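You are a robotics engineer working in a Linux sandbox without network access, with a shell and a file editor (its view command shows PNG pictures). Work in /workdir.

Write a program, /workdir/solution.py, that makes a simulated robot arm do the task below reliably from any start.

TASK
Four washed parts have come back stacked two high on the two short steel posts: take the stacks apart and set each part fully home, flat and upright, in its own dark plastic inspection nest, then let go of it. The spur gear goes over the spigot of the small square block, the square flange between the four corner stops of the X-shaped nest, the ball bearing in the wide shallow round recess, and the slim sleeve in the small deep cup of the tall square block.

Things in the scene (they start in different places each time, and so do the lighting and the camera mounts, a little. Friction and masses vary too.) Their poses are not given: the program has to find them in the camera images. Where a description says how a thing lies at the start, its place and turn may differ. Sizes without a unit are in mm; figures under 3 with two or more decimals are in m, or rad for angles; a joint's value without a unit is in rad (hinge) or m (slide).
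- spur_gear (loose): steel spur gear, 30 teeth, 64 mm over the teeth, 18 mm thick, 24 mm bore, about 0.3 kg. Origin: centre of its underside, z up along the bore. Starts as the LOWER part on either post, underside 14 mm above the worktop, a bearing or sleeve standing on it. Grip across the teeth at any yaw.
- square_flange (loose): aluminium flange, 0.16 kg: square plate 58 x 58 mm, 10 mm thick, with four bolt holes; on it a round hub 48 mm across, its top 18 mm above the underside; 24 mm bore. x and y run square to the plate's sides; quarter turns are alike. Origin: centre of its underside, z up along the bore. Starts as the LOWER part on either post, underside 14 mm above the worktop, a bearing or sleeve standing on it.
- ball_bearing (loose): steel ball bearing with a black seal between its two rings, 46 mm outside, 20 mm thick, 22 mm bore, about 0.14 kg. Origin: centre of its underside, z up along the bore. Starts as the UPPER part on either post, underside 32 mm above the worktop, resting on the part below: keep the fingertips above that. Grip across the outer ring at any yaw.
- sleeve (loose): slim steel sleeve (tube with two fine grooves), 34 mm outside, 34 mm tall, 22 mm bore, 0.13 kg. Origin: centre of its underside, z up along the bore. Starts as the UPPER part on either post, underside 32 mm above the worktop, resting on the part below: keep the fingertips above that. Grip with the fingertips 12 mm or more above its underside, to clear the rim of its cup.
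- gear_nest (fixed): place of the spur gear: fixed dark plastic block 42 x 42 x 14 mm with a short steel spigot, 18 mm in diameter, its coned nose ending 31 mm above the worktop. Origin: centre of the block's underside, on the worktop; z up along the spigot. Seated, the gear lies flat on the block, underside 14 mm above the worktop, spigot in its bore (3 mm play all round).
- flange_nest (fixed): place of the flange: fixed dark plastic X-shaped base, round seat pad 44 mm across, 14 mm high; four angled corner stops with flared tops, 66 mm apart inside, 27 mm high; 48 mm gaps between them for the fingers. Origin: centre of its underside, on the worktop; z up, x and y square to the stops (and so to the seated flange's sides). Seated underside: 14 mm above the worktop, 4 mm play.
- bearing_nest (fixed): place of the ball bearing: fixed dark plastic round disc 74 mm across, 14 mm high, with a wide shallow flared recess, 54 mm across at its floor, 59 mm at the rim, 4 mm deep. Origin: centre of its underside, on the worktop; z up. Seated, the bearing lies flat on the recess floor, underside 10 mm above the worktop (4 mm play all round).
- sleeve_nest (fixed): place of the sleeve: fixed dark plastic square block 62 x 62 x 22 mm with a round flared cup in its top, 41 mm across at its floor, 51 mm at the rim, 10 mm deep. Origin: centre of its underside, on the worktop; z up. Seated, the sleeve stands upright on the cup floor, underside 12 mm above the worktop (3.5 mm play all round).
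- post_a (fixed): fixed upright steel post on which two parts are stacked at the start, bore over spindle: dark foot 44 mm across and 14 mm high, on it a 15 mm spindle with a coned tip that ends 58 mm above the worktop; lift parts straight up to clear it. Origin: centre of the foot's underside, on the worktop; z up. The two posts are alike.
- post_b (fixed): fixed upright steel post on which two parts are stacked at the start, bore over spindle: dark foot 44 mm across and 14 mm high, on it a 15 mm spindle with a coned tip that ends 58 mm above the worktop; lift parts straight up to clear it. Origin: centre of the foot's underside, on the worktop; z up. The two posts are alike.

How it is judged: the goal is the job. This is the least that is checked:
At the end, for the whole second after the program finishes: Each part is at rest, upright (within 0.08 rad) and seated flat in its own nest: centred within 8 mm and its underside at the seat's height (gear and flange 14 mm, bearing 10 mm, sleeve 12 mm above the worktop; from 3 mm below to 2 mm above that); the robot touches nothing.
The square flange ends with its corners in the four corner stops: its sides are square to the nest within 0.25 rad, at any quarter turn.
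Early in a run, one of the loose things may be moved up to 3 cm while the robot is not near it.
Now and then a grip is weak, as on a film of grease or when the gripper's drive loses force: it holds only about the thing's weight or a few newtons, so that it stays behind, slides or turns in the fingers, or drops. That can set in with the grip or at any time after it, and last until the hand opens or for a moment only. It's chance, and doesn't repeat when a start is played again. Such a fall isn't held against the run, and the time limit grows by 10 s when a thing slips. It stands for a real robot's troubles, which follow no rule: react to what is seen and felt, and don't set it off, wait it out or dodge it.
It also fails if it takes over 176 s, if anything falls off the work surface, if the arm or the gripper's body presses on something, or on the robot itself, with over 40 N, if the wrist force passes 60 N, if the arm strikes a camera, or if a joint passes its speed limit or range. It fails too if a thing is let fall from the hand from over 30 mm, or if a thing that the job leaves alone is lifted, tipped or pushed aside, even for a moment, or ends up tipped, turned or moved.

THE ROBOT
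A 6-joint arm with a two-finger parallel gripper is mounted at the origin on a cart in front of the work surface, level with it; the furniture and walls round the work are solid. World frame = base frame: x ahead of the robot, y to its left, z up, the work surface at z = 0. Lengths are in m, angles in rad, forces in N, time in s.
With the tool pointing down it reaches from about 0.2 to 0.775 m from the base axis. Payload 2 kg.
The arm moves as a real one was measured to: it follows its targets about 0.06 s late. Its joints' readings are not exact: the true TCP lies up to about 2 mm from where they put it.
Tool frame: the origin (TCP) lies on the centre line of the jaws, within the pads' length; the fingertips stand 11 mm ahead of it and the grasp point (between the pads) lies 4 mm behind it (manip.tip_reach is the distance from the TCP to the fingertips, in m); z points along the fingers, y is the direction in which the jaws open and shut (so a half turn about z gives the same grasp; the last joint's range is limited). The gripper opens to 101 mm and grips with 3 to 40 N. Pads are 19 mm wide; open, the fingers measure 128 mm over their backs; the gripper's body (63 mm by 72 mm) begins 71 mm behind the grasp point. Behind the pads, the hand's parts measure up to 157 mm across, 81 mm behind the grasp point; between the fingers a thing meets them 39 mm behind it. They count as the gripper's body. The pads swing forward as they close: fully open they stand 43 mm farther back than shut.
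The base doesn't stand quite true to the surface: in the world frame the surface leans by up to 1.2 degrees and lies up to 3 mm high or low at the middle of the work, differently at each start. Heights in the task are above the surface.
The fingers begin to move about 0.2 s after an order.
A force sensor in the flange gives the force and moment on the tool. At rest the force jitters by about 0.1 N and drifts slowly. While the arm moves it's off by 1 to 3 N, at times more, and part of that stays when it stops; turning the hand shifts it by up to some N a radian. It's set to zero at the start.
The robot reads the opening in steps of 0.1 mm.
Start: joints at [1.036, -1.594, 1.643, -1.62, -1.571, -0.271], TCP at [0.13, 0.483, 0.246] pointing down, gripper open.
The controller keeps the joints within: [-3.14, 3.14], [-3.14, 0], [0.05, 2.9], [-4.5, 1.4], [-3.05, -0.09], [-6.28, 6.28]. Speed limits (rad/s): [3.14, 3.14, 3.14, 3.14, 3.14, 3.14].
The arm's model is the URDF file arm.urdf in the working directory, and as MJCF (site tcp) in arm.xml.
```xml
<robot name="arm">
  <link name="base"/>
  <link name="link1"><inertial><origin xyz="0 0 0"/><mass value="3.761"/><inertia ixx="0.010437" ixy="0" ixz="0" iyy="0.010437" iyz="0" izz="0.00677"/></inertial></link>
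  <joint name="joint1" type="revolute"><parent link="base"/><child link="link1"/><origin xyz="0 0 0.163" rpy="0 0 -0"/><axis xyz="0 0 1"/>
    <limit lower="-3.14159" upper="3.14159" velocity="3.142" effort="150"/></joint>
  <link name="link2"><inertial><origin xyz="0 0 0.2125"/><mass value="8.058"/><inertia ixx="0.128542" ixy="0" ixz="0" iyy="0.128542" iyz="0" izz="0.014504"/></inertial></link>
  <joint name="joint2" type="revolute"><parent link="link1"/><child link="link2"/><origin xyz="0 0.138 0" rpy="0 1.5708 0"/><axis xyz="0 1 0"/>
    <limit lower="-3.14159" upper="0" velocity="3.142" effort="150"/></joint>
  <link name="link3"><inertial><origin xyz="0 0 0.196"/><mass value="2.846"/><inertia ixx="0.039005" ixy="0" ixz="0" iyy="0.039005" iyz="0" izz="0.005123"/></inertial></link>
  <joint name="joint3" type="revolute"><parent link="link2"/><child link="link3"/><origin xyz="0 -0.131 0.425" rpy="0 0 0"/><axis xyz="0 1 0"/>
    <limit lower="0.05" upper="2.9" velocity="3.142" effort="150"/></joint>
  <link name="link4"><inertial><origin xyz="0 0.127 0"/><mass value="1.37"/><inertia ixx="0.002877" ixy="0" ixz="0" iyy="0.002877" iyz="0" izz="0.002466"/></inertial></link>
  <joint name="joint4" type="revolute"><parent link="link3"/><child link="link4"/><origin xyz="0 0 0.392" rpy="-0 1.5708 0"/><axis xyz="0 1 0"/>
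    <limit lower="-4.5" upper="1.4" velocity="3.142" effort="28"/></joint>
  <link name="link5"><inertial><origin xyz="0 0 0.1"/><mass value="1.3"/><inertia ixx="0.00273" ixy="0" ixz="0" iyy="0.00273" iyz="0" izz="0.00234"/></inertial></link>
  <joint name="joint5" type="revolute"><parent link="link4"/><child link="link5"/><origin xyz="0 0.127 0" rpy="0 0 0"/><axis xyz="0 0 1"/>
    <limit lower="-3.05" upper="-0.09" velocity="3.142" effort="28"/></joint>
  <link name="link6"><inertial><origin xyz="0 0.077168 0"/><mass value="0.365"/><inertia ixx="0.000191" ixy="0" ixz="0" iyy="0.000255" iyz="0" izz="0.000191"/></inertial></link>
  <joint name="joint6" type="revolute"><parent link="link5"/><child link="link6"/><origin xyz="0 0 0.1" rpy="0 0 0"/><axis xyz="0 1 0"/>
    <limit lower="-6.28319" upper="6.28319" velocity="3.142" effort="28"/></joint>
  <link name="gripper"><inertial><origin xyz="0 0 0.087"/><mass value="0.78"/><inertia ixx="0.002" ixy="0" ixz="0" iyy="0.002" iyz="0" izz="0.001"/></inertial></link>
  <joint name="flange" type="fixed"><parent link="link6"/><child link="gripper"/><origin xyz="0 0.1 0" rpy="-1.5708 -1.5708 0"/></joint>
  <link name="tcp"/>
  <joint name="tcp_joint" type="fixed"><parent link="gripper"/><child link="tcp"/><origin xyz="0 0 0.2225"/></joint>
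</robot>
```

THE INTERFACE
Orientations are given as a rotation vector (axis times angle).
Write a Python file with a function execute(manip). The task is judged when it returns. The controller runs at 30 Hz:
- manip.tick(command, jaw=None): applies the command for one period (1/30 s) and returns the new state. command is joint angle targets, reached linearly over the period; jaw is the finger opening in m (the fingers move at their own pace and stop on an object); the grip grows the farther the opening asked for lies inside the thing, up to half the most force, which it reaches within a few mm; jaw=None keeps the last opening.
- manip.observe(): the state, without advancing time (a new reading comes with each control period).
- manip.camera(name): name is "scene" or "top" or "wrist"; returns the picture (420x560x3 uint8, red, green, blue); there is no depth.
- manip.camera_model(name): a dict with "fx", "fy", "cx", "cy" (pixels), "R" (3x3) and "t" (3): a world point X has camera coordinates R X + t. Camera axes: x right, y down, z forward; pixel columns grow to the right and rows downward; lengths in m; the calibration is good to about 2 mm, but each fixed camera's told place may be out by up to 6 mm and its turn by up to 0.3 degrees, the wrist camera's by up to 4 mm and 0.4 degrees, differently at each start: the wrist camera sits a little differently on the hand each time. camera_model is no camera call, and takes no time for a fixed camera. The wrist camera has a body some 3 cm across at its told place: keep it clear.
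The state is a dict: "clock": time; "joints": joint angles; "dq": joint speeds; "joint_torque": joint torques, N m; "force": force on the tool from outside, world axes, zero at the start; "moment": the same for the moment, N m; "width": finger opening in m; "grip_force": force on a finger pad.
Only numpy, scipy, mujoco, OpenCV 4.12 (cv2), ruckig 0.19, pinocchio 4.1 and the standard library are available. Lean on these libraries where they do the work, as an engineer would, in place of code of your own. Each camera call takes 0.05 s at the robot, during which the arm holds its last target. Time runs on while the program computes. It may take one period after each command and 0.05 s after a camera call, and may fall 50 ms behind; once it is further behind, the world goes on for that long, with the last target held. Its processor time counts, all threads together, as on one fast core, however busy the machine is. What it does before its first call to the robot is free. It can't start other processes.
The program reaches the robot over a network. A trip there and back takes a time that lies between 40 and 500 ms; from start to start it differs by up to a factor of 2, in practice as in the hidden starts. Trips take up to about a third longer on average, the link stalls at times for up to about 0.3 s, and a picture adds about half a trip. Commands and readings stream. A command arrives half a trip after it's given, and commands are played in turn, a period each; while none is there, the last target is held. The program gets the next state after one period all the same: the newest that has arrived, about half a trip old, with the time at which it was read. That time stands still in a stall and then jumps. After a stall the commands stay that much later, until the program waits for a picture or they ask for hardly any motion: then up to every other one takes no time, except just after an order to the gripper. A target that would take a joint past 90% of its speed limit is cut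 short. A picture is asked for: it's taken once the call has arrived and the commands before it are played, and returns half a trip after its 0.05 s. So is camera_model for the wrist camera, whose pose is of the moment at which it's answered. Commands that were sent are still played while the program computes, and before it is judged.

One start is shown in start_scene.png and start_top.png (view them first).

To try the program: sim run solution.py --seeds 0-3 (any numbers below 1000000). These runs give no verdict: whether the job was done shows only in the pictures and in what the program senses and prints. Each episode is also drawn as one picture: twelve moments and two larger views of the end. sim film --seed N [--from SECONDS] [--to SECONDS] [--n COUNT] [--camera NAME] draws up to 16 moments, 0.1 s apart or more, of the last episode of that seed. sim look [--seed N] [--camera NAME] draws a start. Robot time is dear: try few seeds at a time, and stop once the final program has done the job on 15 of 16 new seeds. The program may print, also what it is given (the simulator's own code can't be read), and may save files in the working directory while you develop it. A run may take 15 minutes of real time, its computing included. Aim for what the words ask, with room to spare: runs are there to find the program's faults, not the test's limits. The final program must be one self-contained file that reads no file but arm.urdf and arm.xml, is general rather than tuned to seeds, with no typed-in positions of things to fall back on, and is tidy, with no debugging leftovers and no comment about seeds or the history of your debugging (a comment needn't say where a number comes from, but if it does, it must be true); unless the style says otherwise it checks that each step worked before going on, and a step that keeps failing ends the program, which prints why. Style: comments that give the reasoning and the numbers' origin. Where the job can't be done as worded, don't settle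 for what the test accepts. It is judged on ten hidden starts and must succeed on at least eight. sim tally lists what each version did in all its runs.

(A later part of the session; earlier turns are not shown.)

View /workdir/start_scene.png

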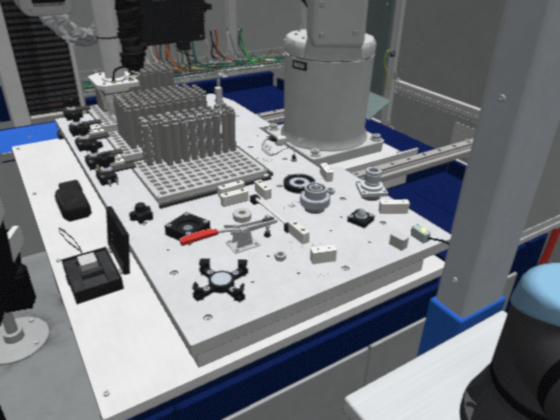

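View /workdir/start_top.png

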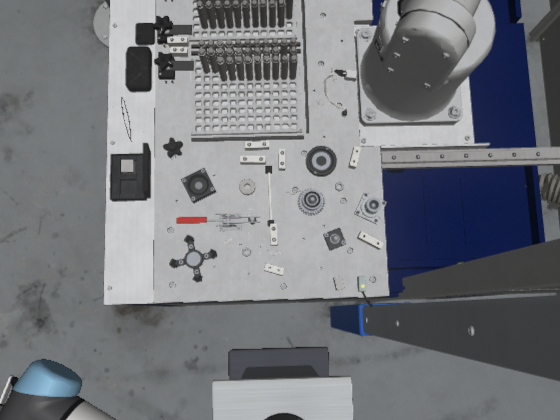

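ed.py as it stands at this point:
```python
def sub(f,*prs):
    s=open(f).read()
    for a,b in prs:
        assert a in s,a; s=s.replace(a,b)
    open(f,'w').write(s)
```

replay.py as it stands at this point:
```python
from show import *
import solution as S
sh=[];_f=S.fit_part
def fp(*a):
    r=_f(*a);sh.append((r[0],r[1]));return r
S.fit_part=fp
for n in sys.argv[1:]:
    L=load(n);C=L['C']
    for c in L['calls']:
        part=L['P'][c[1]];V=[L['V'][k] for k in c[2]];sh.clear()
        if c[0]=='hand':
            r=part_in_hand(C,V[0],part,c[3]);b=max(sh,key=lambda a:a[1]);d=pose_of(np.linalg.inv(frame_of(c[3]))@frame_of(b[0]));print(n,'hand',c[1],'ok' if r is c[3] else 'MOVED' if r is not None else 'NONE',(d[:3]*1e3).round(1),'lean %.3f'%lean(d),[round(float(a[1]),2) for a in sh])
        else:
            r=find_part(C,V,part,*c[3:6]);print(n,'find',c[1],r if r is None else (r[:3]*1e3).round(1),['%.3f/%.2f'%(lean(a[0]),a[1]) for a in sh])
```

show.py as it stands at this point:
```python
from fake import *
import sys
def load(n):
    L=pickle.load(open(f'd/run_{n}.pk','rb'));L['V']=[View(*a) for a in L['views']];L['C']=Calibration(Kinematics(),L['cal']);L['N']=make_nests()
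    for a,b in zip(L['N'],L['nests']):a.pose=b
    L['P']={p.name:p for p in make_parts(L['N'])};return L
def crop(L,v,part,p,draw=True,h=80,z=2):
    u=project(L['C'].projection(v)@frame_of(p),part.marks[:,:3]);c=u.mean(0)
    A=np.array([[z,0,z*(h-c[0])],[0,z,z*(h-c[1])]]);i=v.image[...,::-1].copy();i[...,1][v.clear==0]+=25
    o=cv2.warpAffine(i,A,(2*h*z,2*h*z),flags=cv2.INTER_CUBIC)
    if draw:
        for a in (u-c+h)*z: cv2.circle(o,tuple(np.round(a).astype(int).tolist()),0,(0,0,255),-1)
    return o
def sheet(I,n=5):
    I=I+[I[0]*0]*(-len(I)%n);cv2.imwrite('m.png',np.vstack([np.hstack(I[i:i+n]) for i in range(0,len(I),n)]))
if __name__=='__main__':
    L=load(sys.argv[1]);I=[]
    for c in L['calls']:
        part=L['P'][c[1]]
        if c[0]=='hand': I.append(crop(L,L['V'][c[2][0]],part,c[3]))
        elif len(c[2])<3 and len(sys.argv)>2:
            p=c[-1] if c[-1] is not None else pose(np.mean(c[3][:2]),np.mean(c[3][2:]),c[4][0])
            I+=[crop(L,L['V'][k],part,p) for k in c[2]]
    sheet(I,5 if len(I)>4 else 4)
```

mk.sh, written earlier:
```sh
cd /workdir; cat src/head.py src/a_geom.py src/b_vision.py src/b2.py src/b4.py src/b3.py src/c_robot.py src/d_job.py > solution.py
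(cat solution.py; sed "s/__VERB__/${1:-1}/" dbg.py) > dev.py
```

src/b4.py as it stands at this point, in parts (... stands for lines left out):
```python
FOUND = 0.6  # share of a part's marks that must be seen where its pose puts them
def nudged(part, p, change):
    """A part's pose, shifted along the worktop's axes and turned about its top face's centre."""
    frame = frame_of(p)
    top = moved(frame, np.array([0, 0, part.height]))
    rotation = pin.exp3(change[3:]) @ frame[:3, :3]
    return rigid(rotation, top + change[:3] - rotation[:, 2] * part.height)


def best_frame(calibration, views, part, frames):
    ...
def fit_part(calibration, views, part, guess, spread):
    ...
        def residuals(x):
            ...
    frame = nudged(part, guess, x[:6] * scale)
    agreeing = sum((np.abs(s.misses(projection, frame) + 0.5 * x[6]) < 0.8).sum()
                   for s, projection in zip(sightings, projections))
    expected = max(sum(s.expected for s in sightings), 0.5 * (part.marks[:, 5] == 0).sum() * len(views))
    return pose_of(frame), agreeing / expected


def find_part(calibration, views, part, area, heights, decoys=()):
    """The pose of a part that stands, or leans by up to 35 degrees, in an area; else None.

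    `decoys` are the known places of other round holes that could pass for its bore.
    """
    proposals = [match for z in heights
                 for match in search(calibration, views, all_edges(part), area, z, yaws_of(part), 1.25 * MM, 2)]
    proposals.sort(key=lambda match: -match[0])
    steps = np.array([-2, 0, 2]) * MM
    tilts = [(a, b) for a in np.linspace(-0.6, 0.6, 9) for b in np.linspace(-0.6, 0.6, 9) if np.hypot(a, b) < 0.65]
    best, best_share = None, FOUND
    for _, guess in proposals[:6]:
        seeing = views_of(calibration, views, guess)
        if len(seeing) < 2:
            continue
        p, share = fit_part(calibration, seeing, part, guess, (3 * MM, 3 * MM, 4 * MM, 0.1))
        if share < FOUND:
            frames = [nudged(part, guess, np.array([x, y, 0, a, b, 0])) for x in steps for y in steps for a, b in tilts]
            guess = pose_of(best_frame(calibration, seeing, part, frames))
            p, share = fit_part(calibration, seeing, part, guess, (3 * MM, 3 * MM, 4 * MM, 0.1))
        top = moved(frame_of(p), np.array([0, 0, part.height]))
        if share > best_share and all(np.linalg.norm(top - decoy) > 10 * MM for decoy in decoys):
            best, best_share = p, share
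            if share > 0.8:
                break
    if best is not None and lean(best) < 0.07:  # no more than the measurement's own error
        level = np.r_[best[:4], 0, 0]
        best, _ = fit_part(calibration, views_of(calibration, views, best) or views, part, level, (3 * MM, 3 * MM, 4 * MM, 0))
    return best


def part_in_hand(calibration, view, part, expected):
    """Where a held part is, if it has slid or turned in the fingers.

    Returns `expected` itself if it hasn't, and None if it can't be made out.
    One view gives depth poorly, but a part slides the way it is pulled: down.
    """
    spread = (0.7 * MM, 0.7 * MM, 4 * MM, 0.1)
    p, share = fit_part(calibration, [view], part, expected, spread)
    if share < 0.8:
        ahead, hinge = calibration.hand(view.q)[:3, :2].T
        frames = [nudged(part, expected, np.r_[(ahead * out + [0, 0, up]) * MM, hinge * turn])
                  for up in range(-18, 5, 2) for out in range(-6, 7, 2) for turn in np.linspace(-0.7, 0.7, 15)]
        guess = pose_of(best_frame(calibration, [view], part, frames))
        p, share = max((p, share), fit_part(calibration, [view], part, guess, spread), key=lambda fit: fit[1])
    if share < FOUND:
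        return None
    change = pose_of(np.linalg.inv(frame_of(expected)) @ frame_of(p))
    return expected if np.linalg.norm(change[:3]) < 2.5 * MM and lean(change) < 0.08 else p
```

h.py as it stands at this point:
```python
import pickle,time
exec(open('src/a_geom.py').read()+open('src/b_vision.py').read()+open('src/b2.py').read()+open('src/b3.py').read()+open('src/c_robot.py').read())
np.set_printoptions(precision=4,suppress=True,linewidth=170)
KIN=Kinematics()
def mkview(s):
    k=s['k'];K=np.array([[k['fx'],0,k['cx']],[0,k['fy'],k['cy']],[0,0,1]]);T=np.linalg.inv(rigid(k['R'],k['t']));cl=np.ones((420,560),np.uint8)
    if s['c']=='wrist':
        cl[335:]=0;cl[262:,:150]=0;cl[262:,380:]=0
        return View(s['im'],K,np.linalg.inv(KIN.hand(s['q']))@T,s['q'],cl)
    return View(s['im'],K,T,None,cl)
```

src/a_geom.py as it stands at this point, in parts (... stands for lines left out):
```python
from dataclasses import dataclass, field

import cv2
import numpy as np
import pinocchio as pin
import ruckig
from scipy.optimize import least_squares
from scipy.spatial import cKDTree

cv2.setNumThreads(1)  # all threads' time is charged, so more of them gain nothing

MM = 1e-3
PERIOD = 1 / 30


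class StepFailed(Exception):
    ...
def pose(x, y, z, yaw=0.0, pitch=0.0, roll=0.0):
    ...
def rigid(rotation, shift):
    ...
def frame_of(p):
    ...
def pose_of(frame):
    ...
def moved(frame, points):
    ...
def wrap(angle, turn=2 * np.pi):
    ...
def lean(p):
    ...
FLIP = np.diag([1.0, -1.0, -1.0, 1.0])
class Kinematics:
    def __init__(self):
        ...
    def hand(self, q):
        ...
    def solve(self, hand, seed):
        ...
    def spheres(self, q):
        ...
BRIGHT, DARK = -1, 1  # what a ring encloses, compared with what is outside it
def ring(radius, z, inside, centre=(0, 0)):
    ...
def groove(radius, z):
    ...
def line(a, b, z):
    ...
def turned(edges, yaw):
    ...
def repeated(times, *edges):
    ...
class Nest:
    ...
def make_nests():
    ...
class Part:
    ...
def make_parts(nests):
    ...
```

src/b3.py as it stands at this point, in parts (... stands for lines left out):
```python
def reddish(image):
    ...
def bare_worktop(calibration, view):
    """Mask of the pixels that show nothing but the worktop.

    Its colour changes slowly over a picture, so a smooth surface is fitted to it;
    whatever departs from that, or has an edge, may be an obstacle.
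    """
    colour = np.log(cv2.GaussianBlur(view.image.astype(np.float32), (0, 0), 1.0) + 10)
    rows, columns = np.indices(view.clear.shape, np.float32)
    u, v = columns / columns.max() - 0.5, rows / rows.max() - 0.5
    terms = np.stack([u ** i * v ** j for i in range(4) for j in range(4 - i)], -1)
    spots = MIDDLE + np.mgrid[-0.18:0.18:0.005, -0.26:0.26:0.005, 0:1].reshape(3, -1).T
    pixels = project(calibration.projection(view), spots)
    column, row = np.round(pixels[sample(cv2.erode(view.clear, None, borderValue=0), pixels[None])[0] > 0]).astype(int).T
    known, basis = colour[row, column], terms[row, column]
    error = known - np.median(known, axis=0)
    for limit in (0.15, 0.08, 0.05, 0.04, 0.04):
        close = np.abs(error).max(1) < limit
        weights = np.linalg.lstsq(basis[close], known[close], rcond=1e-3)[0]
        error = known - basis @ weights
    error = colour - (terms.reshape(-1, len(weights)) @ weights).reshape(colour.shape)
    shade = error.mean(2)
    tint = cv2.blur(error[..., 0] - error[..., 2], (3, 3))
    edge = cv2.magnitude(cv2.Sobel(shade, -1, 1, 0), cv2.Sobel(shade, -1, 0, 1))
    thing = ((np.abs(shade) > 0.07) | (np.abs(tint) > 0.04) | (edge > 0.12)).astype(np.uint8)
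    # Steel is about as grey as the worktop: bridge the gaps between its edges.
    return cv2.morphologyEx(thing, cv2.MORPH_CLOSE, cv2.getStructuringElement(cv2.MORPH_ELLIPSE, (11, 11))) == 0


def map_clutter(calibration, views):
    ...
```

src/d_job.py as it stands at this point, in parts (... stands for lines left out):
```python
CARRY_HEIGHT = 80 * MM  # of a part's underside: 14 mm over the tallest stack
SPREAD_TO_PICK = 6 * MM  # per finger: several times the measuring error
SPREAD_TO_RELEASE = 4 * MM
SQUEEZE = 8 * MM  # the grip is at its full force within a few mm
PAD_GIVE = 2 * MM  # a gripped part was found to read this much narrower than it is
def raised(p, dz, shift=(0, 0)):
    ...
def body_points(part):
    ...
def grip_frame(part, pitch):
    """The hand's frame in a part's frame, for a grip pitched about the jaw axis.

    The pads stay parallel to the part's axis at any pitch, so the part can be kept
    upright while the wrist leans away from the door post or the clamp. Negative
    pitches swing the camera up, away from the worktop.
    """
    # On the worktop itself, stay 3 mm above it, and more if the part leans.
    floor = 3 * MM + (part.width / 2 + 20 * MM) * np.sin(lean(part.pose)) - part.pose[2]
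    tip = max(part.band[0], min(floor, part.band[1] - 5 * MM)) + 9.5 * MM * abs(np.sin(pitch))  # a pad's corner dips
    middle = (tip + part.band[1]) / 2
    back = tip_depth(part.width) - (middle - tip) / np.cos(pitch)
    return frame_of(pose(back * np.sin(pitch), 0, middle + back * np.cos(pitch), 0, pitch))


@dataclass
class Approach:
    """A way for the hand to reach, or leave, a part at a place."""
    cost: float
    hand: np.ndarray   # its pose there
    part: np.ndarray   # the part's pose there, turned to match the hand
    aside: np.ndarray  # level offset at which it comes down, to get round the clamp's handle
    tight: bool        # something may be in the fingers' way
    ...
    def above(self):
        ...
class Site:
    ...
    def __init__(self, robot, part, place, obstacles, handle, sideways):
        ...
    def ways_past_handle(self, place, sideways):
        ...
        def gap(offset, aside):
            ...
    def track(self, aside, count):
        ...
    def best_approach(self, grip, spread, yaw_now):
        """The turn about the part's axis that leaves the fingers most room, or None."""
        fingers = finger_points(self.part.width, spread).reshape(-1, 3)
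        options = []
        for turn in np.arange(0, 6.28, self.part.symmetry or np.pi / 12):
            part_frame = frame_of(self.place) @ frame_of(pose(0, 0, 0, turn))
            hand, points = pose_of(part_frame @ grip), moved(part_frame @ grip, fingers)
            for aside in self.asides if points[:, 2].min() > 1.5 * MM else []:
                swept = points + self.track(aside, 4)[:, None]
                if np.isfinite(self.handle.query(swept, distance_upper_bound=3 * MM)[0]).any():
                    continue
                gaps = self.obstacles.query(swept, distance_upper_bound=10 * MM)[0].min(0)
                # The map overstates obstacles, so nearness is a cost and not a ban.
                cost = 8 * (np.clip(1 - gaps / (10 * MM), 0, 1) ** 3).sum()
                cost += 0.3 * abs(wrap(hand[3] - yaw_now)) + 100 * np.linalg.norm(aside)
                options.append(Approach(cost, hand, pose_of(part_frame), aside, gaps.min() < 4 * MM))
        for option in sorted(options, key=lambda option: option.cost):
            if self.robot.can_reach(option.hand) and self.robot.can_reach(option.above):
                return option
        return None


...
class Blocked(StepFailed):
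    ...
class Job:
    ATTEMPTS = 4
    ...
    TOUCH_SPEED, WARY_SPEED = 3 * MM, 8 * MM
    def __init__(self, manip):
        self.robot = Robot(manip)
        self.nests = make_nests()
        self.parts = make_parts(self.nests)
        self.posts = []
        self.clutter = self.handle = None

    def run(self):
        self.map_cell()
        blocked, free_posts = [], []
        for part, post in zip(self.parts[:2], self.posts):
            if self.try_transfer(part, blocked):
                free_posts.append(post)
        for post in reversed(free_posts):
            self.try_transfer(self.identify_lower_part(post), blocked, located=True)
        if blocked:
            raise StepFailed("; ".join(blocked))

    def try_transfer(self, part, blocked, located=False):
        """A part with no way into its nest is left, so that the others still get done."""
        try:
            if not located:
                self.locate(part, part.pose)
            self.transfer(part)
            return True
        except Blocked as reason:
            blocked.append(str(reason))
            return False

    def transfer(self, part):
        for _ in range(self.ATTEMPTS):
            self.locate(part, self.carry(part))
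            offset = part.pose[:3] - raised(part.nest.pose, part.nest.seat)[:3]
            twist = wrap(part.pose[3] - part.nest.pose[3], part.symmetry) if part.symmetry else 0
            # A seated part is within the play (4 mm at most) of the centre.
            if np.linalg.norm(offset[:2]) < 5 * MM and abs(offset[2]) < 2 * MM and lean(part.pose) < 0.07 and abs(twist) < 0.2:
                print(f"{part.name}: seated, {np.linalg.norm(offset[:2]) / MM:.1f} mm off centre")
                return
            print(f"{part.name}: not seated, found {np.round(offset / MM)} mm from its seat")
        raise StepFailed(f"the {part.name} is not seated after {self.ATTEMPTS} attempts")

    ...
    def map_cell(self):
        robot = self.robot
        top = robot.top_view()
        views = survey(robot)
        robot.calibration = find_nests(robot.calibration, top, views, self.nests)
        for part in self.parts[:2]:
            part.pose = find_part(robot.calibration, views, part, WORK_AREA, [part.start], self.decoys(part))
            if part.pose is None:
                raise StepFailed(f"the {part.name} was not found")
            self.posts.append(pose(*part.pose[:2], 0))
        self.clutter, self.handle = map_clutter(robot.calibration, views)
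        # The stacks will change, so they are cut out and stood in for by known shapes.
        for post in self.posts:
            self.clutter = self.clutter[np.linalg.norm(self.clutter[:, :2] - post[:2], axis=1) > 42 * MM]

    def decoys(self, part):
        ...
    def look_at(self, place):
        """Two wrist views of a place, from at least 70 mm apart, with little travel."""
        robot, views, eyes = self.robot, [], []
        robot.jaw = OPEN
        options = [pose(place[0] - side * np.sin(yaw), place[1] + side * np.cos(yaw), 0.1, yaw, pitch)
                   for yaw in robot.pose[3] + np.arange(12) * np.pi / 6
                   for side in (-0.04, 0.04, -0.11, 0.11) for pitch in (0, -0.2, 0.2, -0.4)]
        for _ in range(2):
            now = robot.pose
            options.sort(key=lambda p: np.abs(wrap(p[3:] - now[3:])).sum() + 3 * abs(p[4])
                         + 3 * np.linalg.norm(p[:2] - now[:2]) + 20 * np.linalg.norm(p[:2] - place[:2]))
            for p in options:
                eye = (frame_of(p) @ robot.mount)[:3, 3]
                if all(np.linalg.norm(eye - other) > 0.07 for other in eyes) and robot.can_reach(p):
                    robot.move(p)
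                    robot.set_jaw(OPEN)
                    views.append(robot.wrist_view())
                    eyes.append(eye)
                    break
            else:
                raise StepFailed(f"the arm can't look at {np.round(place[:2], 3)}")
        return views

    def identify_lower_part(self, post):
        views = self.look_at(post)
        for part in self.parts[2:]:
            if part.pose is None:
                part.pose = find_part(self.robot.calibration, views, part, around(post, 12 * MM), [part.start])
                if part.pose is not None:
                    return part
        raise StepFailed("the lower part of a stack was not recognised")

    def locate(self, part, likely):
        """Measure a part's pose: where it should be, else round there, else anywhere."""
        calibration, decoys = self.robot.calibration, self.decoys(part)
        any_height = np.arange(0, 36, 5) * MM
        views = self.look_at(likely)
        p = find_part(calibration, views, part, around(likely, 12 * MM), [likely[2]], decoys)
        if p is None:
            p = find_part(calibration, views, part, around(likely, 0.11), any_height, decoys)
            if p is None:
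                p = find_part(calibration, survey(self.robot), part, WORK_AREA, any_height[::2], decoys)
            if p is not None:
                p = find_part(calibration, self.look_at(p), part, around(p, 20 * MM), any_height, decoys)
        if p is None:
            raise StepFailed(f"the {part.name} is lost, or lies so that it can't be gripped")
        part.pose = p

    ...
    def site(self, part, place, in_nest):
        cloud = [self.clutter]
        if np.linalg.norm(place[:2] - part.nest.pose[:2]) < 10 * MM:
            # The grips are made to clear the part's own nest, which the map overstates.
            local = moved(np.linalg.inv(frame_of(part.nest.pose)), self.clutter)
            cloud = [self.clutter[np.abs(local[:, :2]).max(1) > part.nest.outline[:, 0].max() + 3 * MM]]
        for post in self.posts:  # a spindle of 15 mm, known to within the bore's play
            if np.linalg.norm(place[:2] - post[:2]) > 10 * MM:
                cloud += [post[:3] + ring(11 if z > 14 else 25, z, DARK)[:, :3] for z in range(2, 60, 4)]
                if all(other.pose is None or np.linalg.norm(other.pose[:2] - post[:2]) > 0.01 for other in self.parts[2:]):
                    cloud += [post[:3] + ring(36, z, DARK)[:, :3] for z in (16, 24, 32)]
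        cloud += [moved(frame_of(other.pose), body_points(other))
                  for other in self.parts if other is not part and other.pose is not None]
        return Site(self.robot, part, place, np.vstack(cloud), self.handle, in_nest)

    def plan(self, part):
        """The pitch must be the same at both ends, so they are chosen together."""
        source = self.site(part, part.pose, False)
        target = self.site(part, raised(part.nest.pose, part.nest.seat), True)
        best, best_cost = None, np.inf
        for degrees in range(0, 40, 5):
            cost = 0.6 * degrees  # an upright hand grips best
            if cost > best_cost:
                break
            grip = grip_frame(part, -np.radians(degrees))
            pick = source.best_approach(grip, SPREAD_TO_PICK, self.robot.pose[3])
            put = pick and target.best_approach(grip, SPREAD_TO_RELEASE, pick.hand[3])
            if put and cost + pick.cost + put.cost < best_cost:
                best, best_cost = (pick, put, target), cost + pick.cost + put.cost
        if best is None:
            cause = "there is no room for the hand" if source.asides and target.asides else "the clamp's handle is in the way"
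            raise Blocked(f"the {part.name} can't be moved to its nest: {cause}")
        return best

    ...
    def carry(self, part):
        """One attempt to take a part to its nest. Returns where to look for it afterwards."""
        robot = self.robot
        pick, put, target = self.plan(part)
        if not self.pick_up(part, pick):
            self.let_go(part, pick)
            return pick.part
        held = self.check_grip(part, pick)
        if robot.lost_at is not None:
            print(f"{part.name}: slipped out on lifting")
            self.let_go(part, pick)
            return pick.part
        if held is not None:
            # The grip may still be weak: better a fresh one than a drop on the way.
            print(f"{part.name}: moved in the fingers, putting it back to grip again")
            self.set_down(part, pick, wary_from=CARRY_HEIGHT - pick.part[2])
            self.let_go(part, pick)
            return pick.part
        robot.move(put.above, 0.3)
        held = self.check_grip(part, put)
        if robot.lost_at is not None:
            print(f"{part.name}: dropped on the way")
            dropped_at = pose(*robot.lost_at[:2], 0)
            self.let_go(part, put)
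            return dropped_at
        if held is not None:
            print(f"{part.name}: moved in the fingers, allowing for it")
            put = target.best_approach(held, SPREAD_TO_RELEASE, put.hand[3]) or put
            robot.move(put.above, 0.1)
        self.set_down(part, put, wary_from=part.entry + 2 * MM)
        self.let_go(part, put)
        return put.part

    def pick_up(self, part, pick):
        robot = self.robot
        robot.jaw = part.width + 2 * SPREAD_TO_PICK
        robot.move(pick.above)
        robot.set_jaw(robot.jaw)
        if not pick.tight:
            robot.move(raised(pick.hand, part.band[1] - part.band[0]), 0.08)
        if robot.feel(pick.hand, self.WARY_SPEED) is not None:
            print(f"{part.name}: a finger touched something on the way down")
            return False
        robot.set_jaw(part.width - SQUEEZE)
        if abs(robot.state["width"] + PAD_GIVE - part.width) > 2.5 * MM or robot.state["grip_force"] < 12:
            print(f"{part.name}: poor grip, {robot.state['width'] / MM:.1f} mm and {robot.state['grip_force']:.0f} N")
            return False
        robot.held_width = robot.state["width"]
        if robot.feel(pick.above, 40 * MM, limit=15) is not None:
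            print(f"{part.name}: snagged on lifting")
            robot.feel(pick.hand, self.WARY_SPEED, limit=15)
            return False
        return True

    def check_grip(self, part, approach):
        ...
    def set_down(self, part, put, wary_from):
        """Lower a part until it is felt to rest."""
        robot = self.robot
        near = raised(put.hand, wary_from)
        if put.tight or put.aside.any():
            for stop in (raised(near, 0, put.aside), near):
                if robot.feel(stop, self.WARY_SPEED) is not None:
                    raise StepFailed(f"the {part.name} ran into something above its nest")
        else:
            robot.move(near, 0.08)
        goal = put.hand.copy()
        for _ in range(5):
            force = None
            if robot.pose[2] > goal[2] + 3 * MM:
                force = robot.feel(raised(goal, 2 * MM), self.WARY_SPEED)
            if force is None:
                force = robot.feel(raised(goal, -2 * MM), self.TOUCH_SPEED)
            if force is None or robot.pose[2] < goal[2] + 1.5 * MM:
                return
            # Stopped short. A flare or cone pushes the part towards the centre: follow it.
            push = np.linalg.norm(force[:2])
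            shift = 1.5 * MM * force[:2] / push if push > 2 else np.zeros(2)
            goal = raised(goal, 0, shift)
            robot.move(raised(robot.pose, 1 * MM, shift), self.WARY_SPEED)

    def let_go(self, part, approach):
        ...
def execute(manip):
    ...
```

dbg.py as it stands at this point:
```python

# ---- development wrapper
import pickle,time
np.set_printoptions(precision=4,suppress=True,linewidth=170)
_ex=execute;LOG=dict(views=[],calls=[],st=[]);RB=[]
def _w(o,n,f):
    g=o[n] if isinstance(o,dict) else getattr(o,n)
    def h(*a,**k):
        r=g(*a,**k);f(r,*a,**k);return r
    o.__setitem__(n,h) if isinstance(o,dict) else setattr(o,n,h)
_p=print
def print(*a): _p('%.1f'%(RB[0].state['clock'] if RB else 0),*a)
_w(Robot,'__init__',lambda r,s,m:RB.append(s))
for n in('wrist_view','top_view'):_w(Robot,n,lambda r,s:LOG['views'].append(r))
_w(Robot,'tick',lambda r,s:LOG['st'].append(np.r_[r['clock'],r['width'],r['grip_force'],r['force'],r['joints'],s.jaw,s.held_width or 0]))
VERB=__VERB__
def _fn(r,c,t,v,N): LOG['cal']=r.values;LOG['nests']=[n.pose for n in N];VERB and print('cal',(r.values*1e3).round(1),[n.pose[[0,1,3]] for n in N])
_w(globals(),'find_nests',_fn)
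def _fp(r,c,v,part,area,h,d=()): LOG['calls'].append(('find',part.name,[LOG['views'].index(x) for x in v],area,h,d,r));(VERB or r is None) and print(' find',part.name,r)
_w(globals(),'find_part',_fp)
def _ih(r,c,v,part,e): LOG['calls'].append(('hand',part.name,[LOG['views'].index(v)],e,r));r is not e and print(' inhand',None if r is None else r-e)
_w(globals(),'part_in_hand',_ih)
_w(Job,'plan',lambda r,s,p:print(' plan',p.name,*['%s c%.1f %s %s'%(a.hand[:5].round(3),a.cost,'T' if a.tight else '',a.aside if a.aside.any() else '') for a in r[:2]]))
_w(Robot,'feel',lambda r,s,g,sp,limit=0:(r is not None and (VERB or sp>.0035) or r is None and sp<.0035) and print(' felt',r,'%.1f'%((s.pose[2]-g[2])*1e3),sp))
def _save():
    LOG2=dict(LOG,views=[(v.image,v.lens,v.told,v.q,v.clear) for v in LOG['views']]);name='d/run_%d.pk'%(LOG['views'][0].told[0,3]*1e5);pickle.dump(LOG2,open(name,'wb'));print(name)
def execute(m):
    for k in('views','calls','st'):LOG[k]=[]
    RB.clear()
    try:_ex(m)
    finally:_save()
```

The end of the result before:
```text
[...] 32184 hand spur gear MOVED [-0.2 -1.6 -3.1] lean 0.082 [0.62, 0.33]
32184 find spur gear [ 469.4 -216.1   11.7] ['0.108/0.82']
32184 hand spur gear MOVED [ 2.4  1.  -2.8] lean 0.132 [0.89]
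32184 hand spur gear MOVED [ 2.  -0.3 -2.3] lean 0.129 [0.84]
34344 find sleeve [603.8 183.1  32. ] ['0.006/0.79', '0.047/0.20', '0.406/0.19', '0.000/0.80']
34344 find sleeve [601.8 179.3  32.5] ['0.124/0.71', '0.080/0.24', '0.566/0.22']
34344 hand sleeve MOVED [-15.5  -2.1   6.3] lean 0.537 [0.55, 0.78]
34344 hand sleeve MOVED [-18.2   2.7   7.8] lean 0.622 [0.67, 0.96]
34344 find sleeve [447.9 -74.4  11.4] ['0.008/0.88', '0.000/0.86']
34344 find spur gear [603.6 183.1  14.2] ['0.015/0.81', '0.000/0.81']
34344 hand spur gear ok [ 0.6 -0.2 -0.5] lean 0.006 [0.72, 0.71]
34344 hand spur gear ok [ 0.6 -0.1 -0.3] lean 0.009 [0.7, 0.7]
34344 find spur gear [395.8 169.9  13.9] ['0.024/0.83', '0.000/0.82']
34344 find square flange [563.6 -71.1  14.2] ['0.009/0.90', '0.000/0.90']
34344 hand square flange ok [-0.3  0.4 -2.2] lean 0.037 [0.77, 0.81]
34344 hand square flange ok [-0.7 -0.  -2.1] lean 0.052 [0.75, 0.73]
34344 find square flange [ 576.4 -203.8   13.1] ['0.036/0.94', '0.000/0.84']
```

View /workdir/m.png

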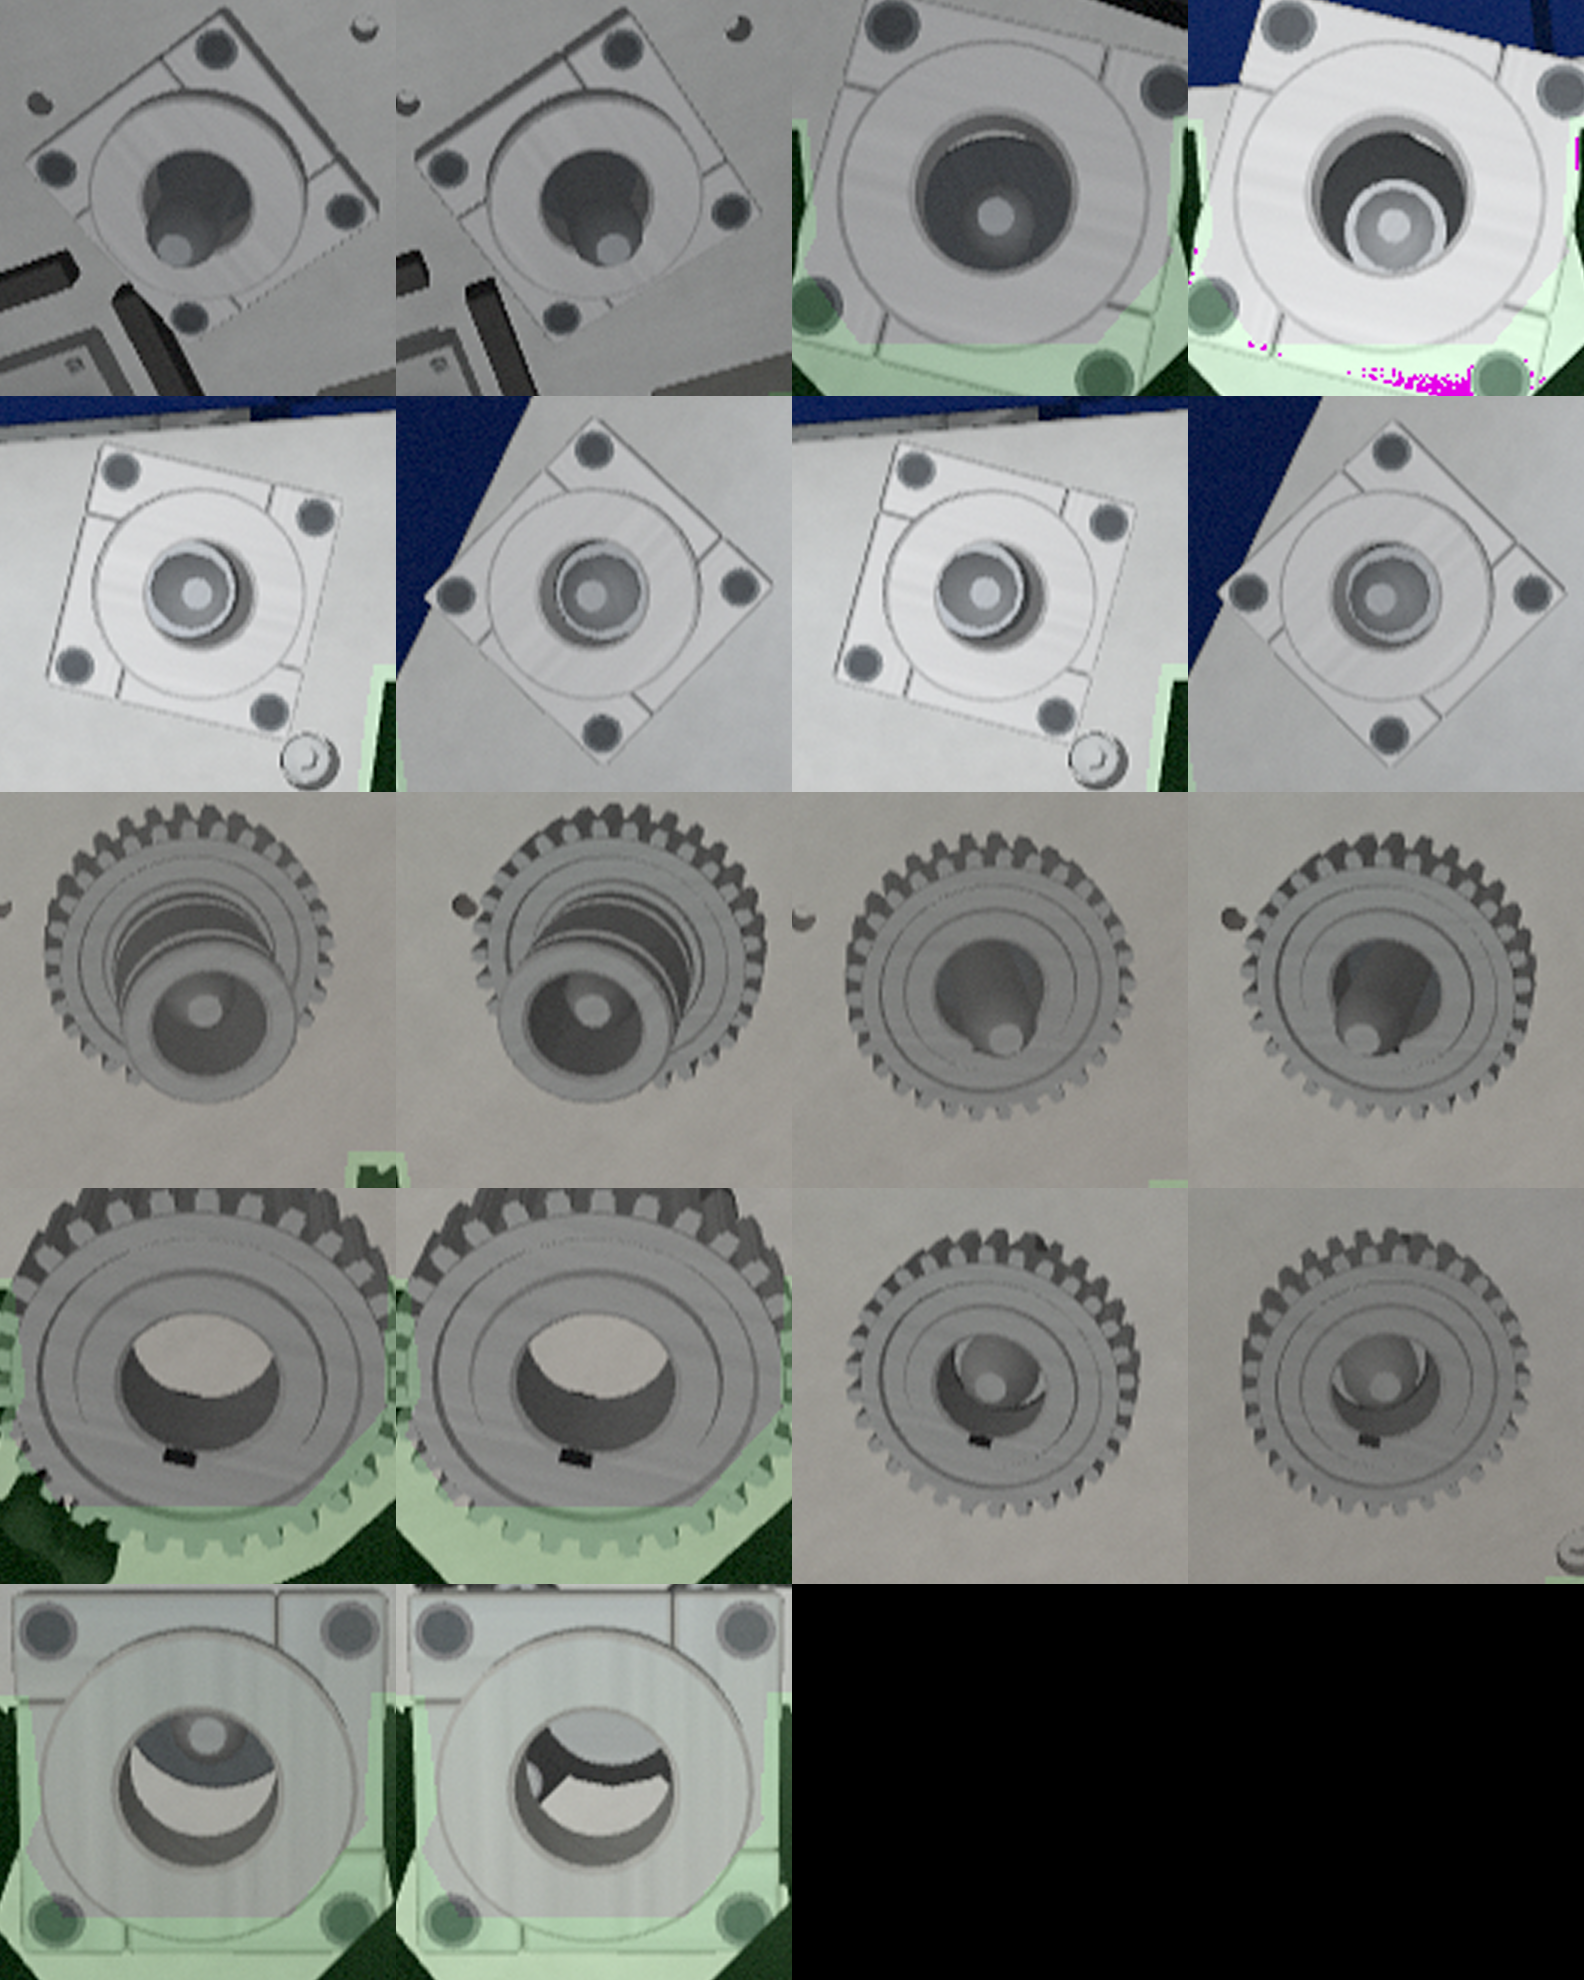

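```bash
cd /workdir; python3 - <<'E'
from ed import sub
s=open('src/b4.py').read()
i=s.index("def find_part");j=s.index("def part_in_hand")
s=s[:i]+'''def settle_pose(calibration, views, part, guess):
    """Refine a level guess. A part at rest is nearly always level, so a
    tilt is believed only if it explains clearly more of the marks."""
    place = (3 * MM, 3 * MM, 4 * MM)
    level, level_share = fit_part(calibration, views, part, guess, (*place, 0))
    tilted = [fit_part(calibration, views, part, level, (*place, 0.1))]
    if level_share < 0.75:
        steps, angles = np.array([-2, 0, 2]) * MM, np.linspace(-0.6, 0.6, 13)
        frames = [nudged(part, level, np.array([x, y, z, a, b, 0])) for x in steps for y in steps for z in 2 * steps
                  for a in angles for b in angles if np.hypot(a, b) < 0.65]
        guess = pose_of(best_frame(calibration, views, part, frames))
        tilted.append(fit_part(calibration, views, part, guess, (*place, 0.1)))
    p, share = max(tilted, key=lambda fit: fit[1])
    return (p, share) if lean(p) > 0.06 and share > level_share + 0.1 else (level, level_share)


def find_part(calibration, views, part, area, heights, decoys=()):
    """The pose of a part that stands, or leans by up to 35 degrees, in an area; else None.

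    `decoys` are the known places of other round holes that could pass for its bore.
    """
    proposals = [match for z in heights
                 for match in search(calibration, views, all_edges(part), area, z, yaws_of(part), 1.25 * MM, 3)]
    proposals.sort(key=lambda match: -match[0])
    best, best_share, tried = None, FOUND, []
    for _, guess in proposals:
        seeing = views_of(calibration, views, guess)
        if len(seeing) < 2 or any(np.linalg.norm(guess[:3] - other) < 8 * MM for other in tried):
            continue
        tried.append(guess[:3])
        p, share = settle_pose(calibration, seeing, part, guess)
        top = moved(frame_of(p), np.array([0, 0, part.height]))
        if share > best_share and p[2] > -3 * MM and all(np.linalg.norm(top - decoy) > 10 * MM for decoy in decoys):
            best, best_share = p, share
        if best_share > 0.7 or len(tried) == 6:
            break
    return best


'''+s[j:]
s=s.replace('''    return expected if np.linalg.norm(change[:3]) < 2.5 * MM and lean(change) < 0.08 else p''','''    unmoved = np.linalg.norm(change[:2]) < 2 * MM and abs(change[2]) < 3.5 * MM and lean(change) < 0.09
    return expected if unmoved else p''')
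s=s.replace('''        p, share = max((p, share), fit_part(calibration, [view], part, guess, spread), key=lambda fit: fit[1])
''','''        other, other_share = fit_part(calibration, [view], part, guess, spread)
        if other_share > share + 0.12:
            p, share = other, other_share
''')
s=s.replace('''    frame = frame_of(p)
    top = moved(frame, np.array([0, 0, part.height]))
    rotation = pin.exp3(change[3:]) @ frame[:3, :3]
    return rigid(rotation, top + change[:3] - rotation[:, 2] * part.height)''','''    frame, change = frame_of(p), np.asarray(change)
    result = np.tile(frame, change.shape[:-1] + (1, 1))
    result[..., :3, :3] = Rotation.from_rotvec(change[..., 3:]).as_matrix() @ frame[:3, :3]
    result[..., :3, 3] += change[..., :3] + part.height * (frame[:3, 2] - result[..., :3, 2])
    return result''').replace('''"""A part's pose, shifted along the worktop's axes and turned about its top face's centre."""''','''"""A part's frame after a change (shift, rotation vector about its top face's centre),
    or its frames after each of many."""''')
s=s.replace('''[nudged(part, level, np.array([x, y, z, a, b, 0])) for x in steps for y in steps for z in 2 * steps
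                  for a in angles for b in angles if np.hypot(a, b) < 0.65]''','''nudged(part, level, [(x, y, z, a, b, 0) for x in steps for y in steps for z in 2 * steps
                                      for a in angles for b in angles if np.hypot(a, b) < 0.65])''')
s=s.replace('''[nudged(part, expected, np.r_[(ahead * out + [0, 0, up]) * MM, hinge * turn])
                  for up in range(-18, 5, 2) for out in range(-6, 7, 2) for turn in np.linspace(-0.7, 0.7, 15)]''','''nudged(part, expected, [(*(ahead * out + [0, 0, up]) * MM, *hinge * turn) for up in range(-18, 5, 2)
                                         for out in range(-6, 7, 2) for turn in np.linspace(-0.7, 0.7, 15)])''')
open('src/b4.py','w').write(s)
sub('src/a_geom.py',("import cKDTree\n","import cKDTree\nfrom scipy.spatial.transform import Rotation\n"))
sub('src/b3.py',("    return cv2.morphologyEx(thing, cv2.MORPH_CLOSE, cv2.getStructuringElement(cv2.MORPH_ELLIPSE, (11, 11))) == 0","""    thing = cv2.morphologyEx(thing, cv2.MORPH_CLOSE, cv2.getStructuringElement(cv2.MORPH_ELLIPSE, (11, 11)))
    return (thing == 0) | (tint < -0.6)  # deep blue is the machine bed, far below the worktop's edge"""))
s=open('src/d_job.py').read()
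i=s.index("    def run(self)");j=s.index("        for _ in range(self.ATTEMPTS)")
s=s[:i]+'''    def run(self):
        self.map_cell()
        left = {}  # a part with no way into its nest is left, so that the others still get done
        for part in self.parts:
            try:
                for other in left:
                    if np.linalg.norm(other.pose[:2] - part.pose[:2]) < part.width / 2:
                        raise Blocked(f"the {part.name} is still under the {other.name}")
                self.transfer(part)
            except Blocked as reason:
                left[part] = str(reason)
        if left:
            raise StepFailed("; ".join(left.values()))

    def transfer(self, part):
        self.locate(part, part.pose)
'''+s[j:]
i=s.index("    def identify_lower_part");j=s.index("    def locate")
s=s[:i]+s[j:]
open('src/d_job.py','w').write(s)
sub('src/d_job.py',('''        self.clutter, self.handle = map''','''        # The flange's bolt holes show beside either upper part; the other post has the gear.
        gear, flange = self.parts[2:]
        holes = flange.marks[flange.marks[:, 2] == flange.marks[:, 2].min()]
        matches = [search(robot.calibration, views, holes, around(post, 8 * MM), flange.start, yaws_of(flange))[0]
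                   for post in self.posts]
        which = int(matches[1][0] > matches[0][0])
        if matches[which][0] < 1.5 * matches[1 - which][0]:
            raise StepFailed("the gear and the flange can't be told apart")
        flange.pose, gear.pose = matches[which][1], raised(self.posts[1 - which], gear.start)
        self.clutter, self.handle = map'''),
('''                if all(other.pose is None or np.linalg.norm(other.pose[:2] - post[:2]) > 0.01 for other in self.parts[2:]):
                    cloud += [post[:3] + ring(36, z, DARK)[:, :3] for z in (16, 24, 32)]
''',''),('''body_points(other))
                  for other in self.parts if other is not part and other.pose is not None]''','''body_points(other)) for other in self.parts if other is not part]'''),
("for pitch in (0, -0.2, 0.2, -0.4)]","for pitch in (0, -0.2, 0.2, -0.4, 0.35)]"),
("                if all(np.linalg.norm(eye - other) > 0.07 for other in eyes) and robot.can_reach(p):","""                slant = np.linalg.norm(eye[:2] - place[:2]) / (eye[2] - place[2])
                if 0.25 < slant < 0.85 and all(np.linalg.norm(eye - other) > 0.07 for other in eyes) and robot.can_reach(p):"""),
('''"""Two wrist views of a place, from at least 70 mm apart, with little travel."""''','''"""Two wrist views of a place, from at least 70 mm apart, with little travel.

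        They are slanted, because from straight above steel looks just like the worktop.
        """'''),
("cost = 0.6 * degrees  #","cost = 0.6 * degrees + 0.04 * degrees ** 2  #"),
("    tight: bool        # something may be in the fingers' way","    tight: float       # below this height over the place, something may be in the fingers' way"),
('''                swept = points + self.track(aside, 4)[:, None]
''','''                track = self.track(aside, 5)
                swept = points + track[:, None]
'''),("10 * MM)[0].min(0)\n","10 * MM)[0]\n                tight = (track[gaps.min(1) < 4 * MM, 2] + 13 * MM).max(initial=0)\n"),("1 - gaps / (10","1 - gaps.min(0) / (10"),("aside, gaps.min() < 4 * MM))","aside, tight))"),
('''        if not pick.tight:
            robot.move(raised(pick.hand, part.band[1] - part.band[0]), 0.08)
''','''        robot.move(raised(pick.hand, max(part.band[1] - part.band[0], pick.tight)), 0.08)
'''),
('''        near = raised(put.hand, wary_from)
        if put.tight or put.aside.any():
            for stop''','''        if put.aside.any():
            near = raised(put.hand, part.entry + 2 * MM)
            for stop'''),("robot.move(near, 0.08)","robot.move(raised(put.hand, max(wary_from, put.tight)), 0.08)"),("wary_from=part.entry + 2 * MM","wary_from=part.entry + 4 * MM"))
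sub('dbg.py',("'T' if a.tight else ''","'T%d'%(a.tight*1e3) if a.tight else ''"))
E
sh mk.sh; python3 replay.py 32184 34344 33881| grep find; python3 show.py 34344; python3 -c "
from show import *
S=np.array(load(34344)['st'])
for s in S[(S[:,0]>57.5)&(S[:,0]<66)][::6]:print(s[:6])"
```

View /workdir/m.png

```text
32184 find ball bearing [654.5 161.7  31.6] ['0.000/0.99', '0.021/0.99']
32184 find sleeve [685.3 -93.6  31.6] ['0.000/0.83', '0.011/0.84']
32184 find ball bearing [654.4 161.7  31.9] ['0.000/1.00', '0.027/1.00']
32184 find ball bearing [ 495.  -114.9   10.1] ['0.000/0.98', '0.037/0.97']
32184 find sleeve [685.4 -93.5  31.6] ['0.000/0.92', '0.004/0.91']
32184 find sleeve [590.4 -93.7  11.8] ['0.000/0.95', '0.002/0.95']
32184 find spur gear [685.3 -93.4  11.6] ['0.000/0.63', '0.050/0.64', '0.050/0.64', '0.000/0.10', '0.063/0.15', '0.401/0.14']
32184 find spur gear [ 468.9 -217.8   11.4] ['0.000/0.81', '0.110/0.79']
32184 find spur gear [ 468.3 -217.2   11.3] ['0.000/0.85', '0.109/0.81']
34344 find ball bearing [563.6 -71.   31.9] ['0.000/0.99', '0.003/0.99']
34344 find sleeve [603.8 183.1  32. ] ['0.000/0.81', '0.012/0.77']
34344 find ball bearing [563.5 -71.1  32.1] ['0.000/1.00', '0.036/1.00']
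34344 find ball bearing [ 660.8 -100.5   10.1] ['0.000/1.00', '0.039/1.00']
34344 find sleeve [603.8 183.2  32. ] ['0.000/0.94', '0.008/0.95']
34344 find sleeve [447.9 -74.4  11.4] ['0.000/0.88', '0.009/0.88']
34344 find spur gear [603.6 183.1  14.2] ['0.000/0.81', '0.016/0.81']
34344 find spur gear [395.8 169.9  13.9] ['0.000/0.82', '0.024/0.83']
34344 find square flange [563.6 -71.1  14.2] ['0.000/0.90', '0.011/0.90']
34344 find square flange [ 576.4 -203.8   13. ] ['0.000/0.84', '0.034/0.93']
33881 find ball bearing [427.9 228.7  31.7] ['0.000/1.00', '0.012/1.00']
33881 find sleeve [ 598.3 -147.5   31.7] ['0.000/0.82', '0.005/0.82']
33881 find ball bearing [427.8 228.9  31.8] ['0.000/1.00', '0.026/1.00']
33881 find ball bearing [636.8 163.4  10. ] ['0.000/1.00', '0.029/1.00']
33881 find sleeve [ 598.4 -147.5   31.7] ['0.000/0.92', '0.005/0.91']
33881 find sleeve [ 598.4 -147.5   31.7] ['0.000/0.92', '0.007/0.91']
33881 find sleeve [695.3 -87.1  11.6] ['0.000/0.94', '0.003/0.94']
33881 find spur gear None ['0.000/0.37', '0.178/0.41', '0.178/0.41', '0.000/0.09', '0.108/0.08', '0.585/0.16']
33881 find square flange [ 598.4 -147.6   13.9] ['0.000/0.89', '0.005/0.86']
[57.525   0.0337 17.8728 -2.6196  9.7939  3.4574]
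[57.725   0.0337 17.8728 -2.2982  9.6012  3.6598]
[57.9333  0.0337 17.8729 -2.4729  9.5656  3.7533]
[58.125   0.0337 17.8727 -2.4403  9.7867  3.7599]
[58.325   0.0337 17.8726 -2.4204  9.9336  3.8269]
[58.525   0.0337 17.8728 -2.6885  9.6815  3.7556]
[58.7333  0.0336 18.5278 -1.4562  8.0403 -2.6908]
[58.9167  0.0336 18.5279 -2.3875  8.0826 -3.4619]
[59.1333  0.0336 18.5284 -2.0182  8.3177 -2.3799]
[59.3333  0.0336 18.5286 -1.8306  8.7037 -2.499 ]
[59.525   0.0336 18.5284 -2.326   7.6035 -2.9627]
[59.7167  0.0336 18.5286 -2.7624  8.3933 -2.6235]
[59.9333  0.0336 18.5291 -1.5523  8.1822 -2.781 ]
[60.3583  0.0336 18.5297 -2.0545  8.2318 -2.9706]
[60.5583  0.0336 18.5356 -1.2585  9.2524 -3.0437]
[60.7667  0.0336 18.5285 -3.1866  9.4422 -2.8464]
[60.95    0.0336 18.5316 -1.6144  9.8986 -2.2977]
[61.1667  0.0336 18.5267 -2.3934  9.2325 -2.3709]
[61.3583  0.0336 18.5258 -3.2319  7.556  -2.2627]
[61.55    0.0336 18.5222 -2.3632  6.6902 -2.6978]
[61.7583  0.0336 18.5237 -2.7696  7.8578 -1.7835]
[62.2083  0.0336 18.5257 -2.4533  8.0138 -1.5755]
[62.4     0.0336 18.5284 -2.4879  7.5949 -1.2043]
[62.6     0.0336 18.5315 -2.5198  8.5651 -1.7536]
[62.8     0.0336 18.522  -2.4261  8.1547 -2.1425]
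[63.      0.0336 18.5226 -2.2222  7.5926 -1.1574]
[63.2083  0.0336 18.5225 -2.2614  8.6587 -1.7505]
[63.4     0.0336 18.5222 -1.9596  8.0429 -1.8442]
[63.6     0.0336 18.5222 -2.0358  8.2403 -1.5314]
[63.8     0.0336 18.5225 -1.8929  8.0019 -1.4674]
[64.      0.0336 18.5224 -2.0704  8.0308 -1.662 ]
[64.2083  0.0336 18.5225 -2.8529  7.5489 -1.2123]
[64.4     0.0336 18.5223 -3.0239  6.9862 -0.5609]
[64.6     0.0336 18.522  -2.9676  7.7128 -0.5154]
[64.8     0.0336 18.5222 -2.5219  7.8395 -1.3328]
[65.      0.0336 18.5223 -2.4052  8.3917 -1.1393]
[65.2     0.0336 18.5226 -2.7742  8.6421 -0.7276]
[65.4     0.0336 18.6203 -2.1626  8.986   0.1128]
[65.6     0.0336 18.9059 -2.5785 10.21    4.9619]
[65.8083  0.0336 18.6213 -4.3484  8.852   2.1879]
```

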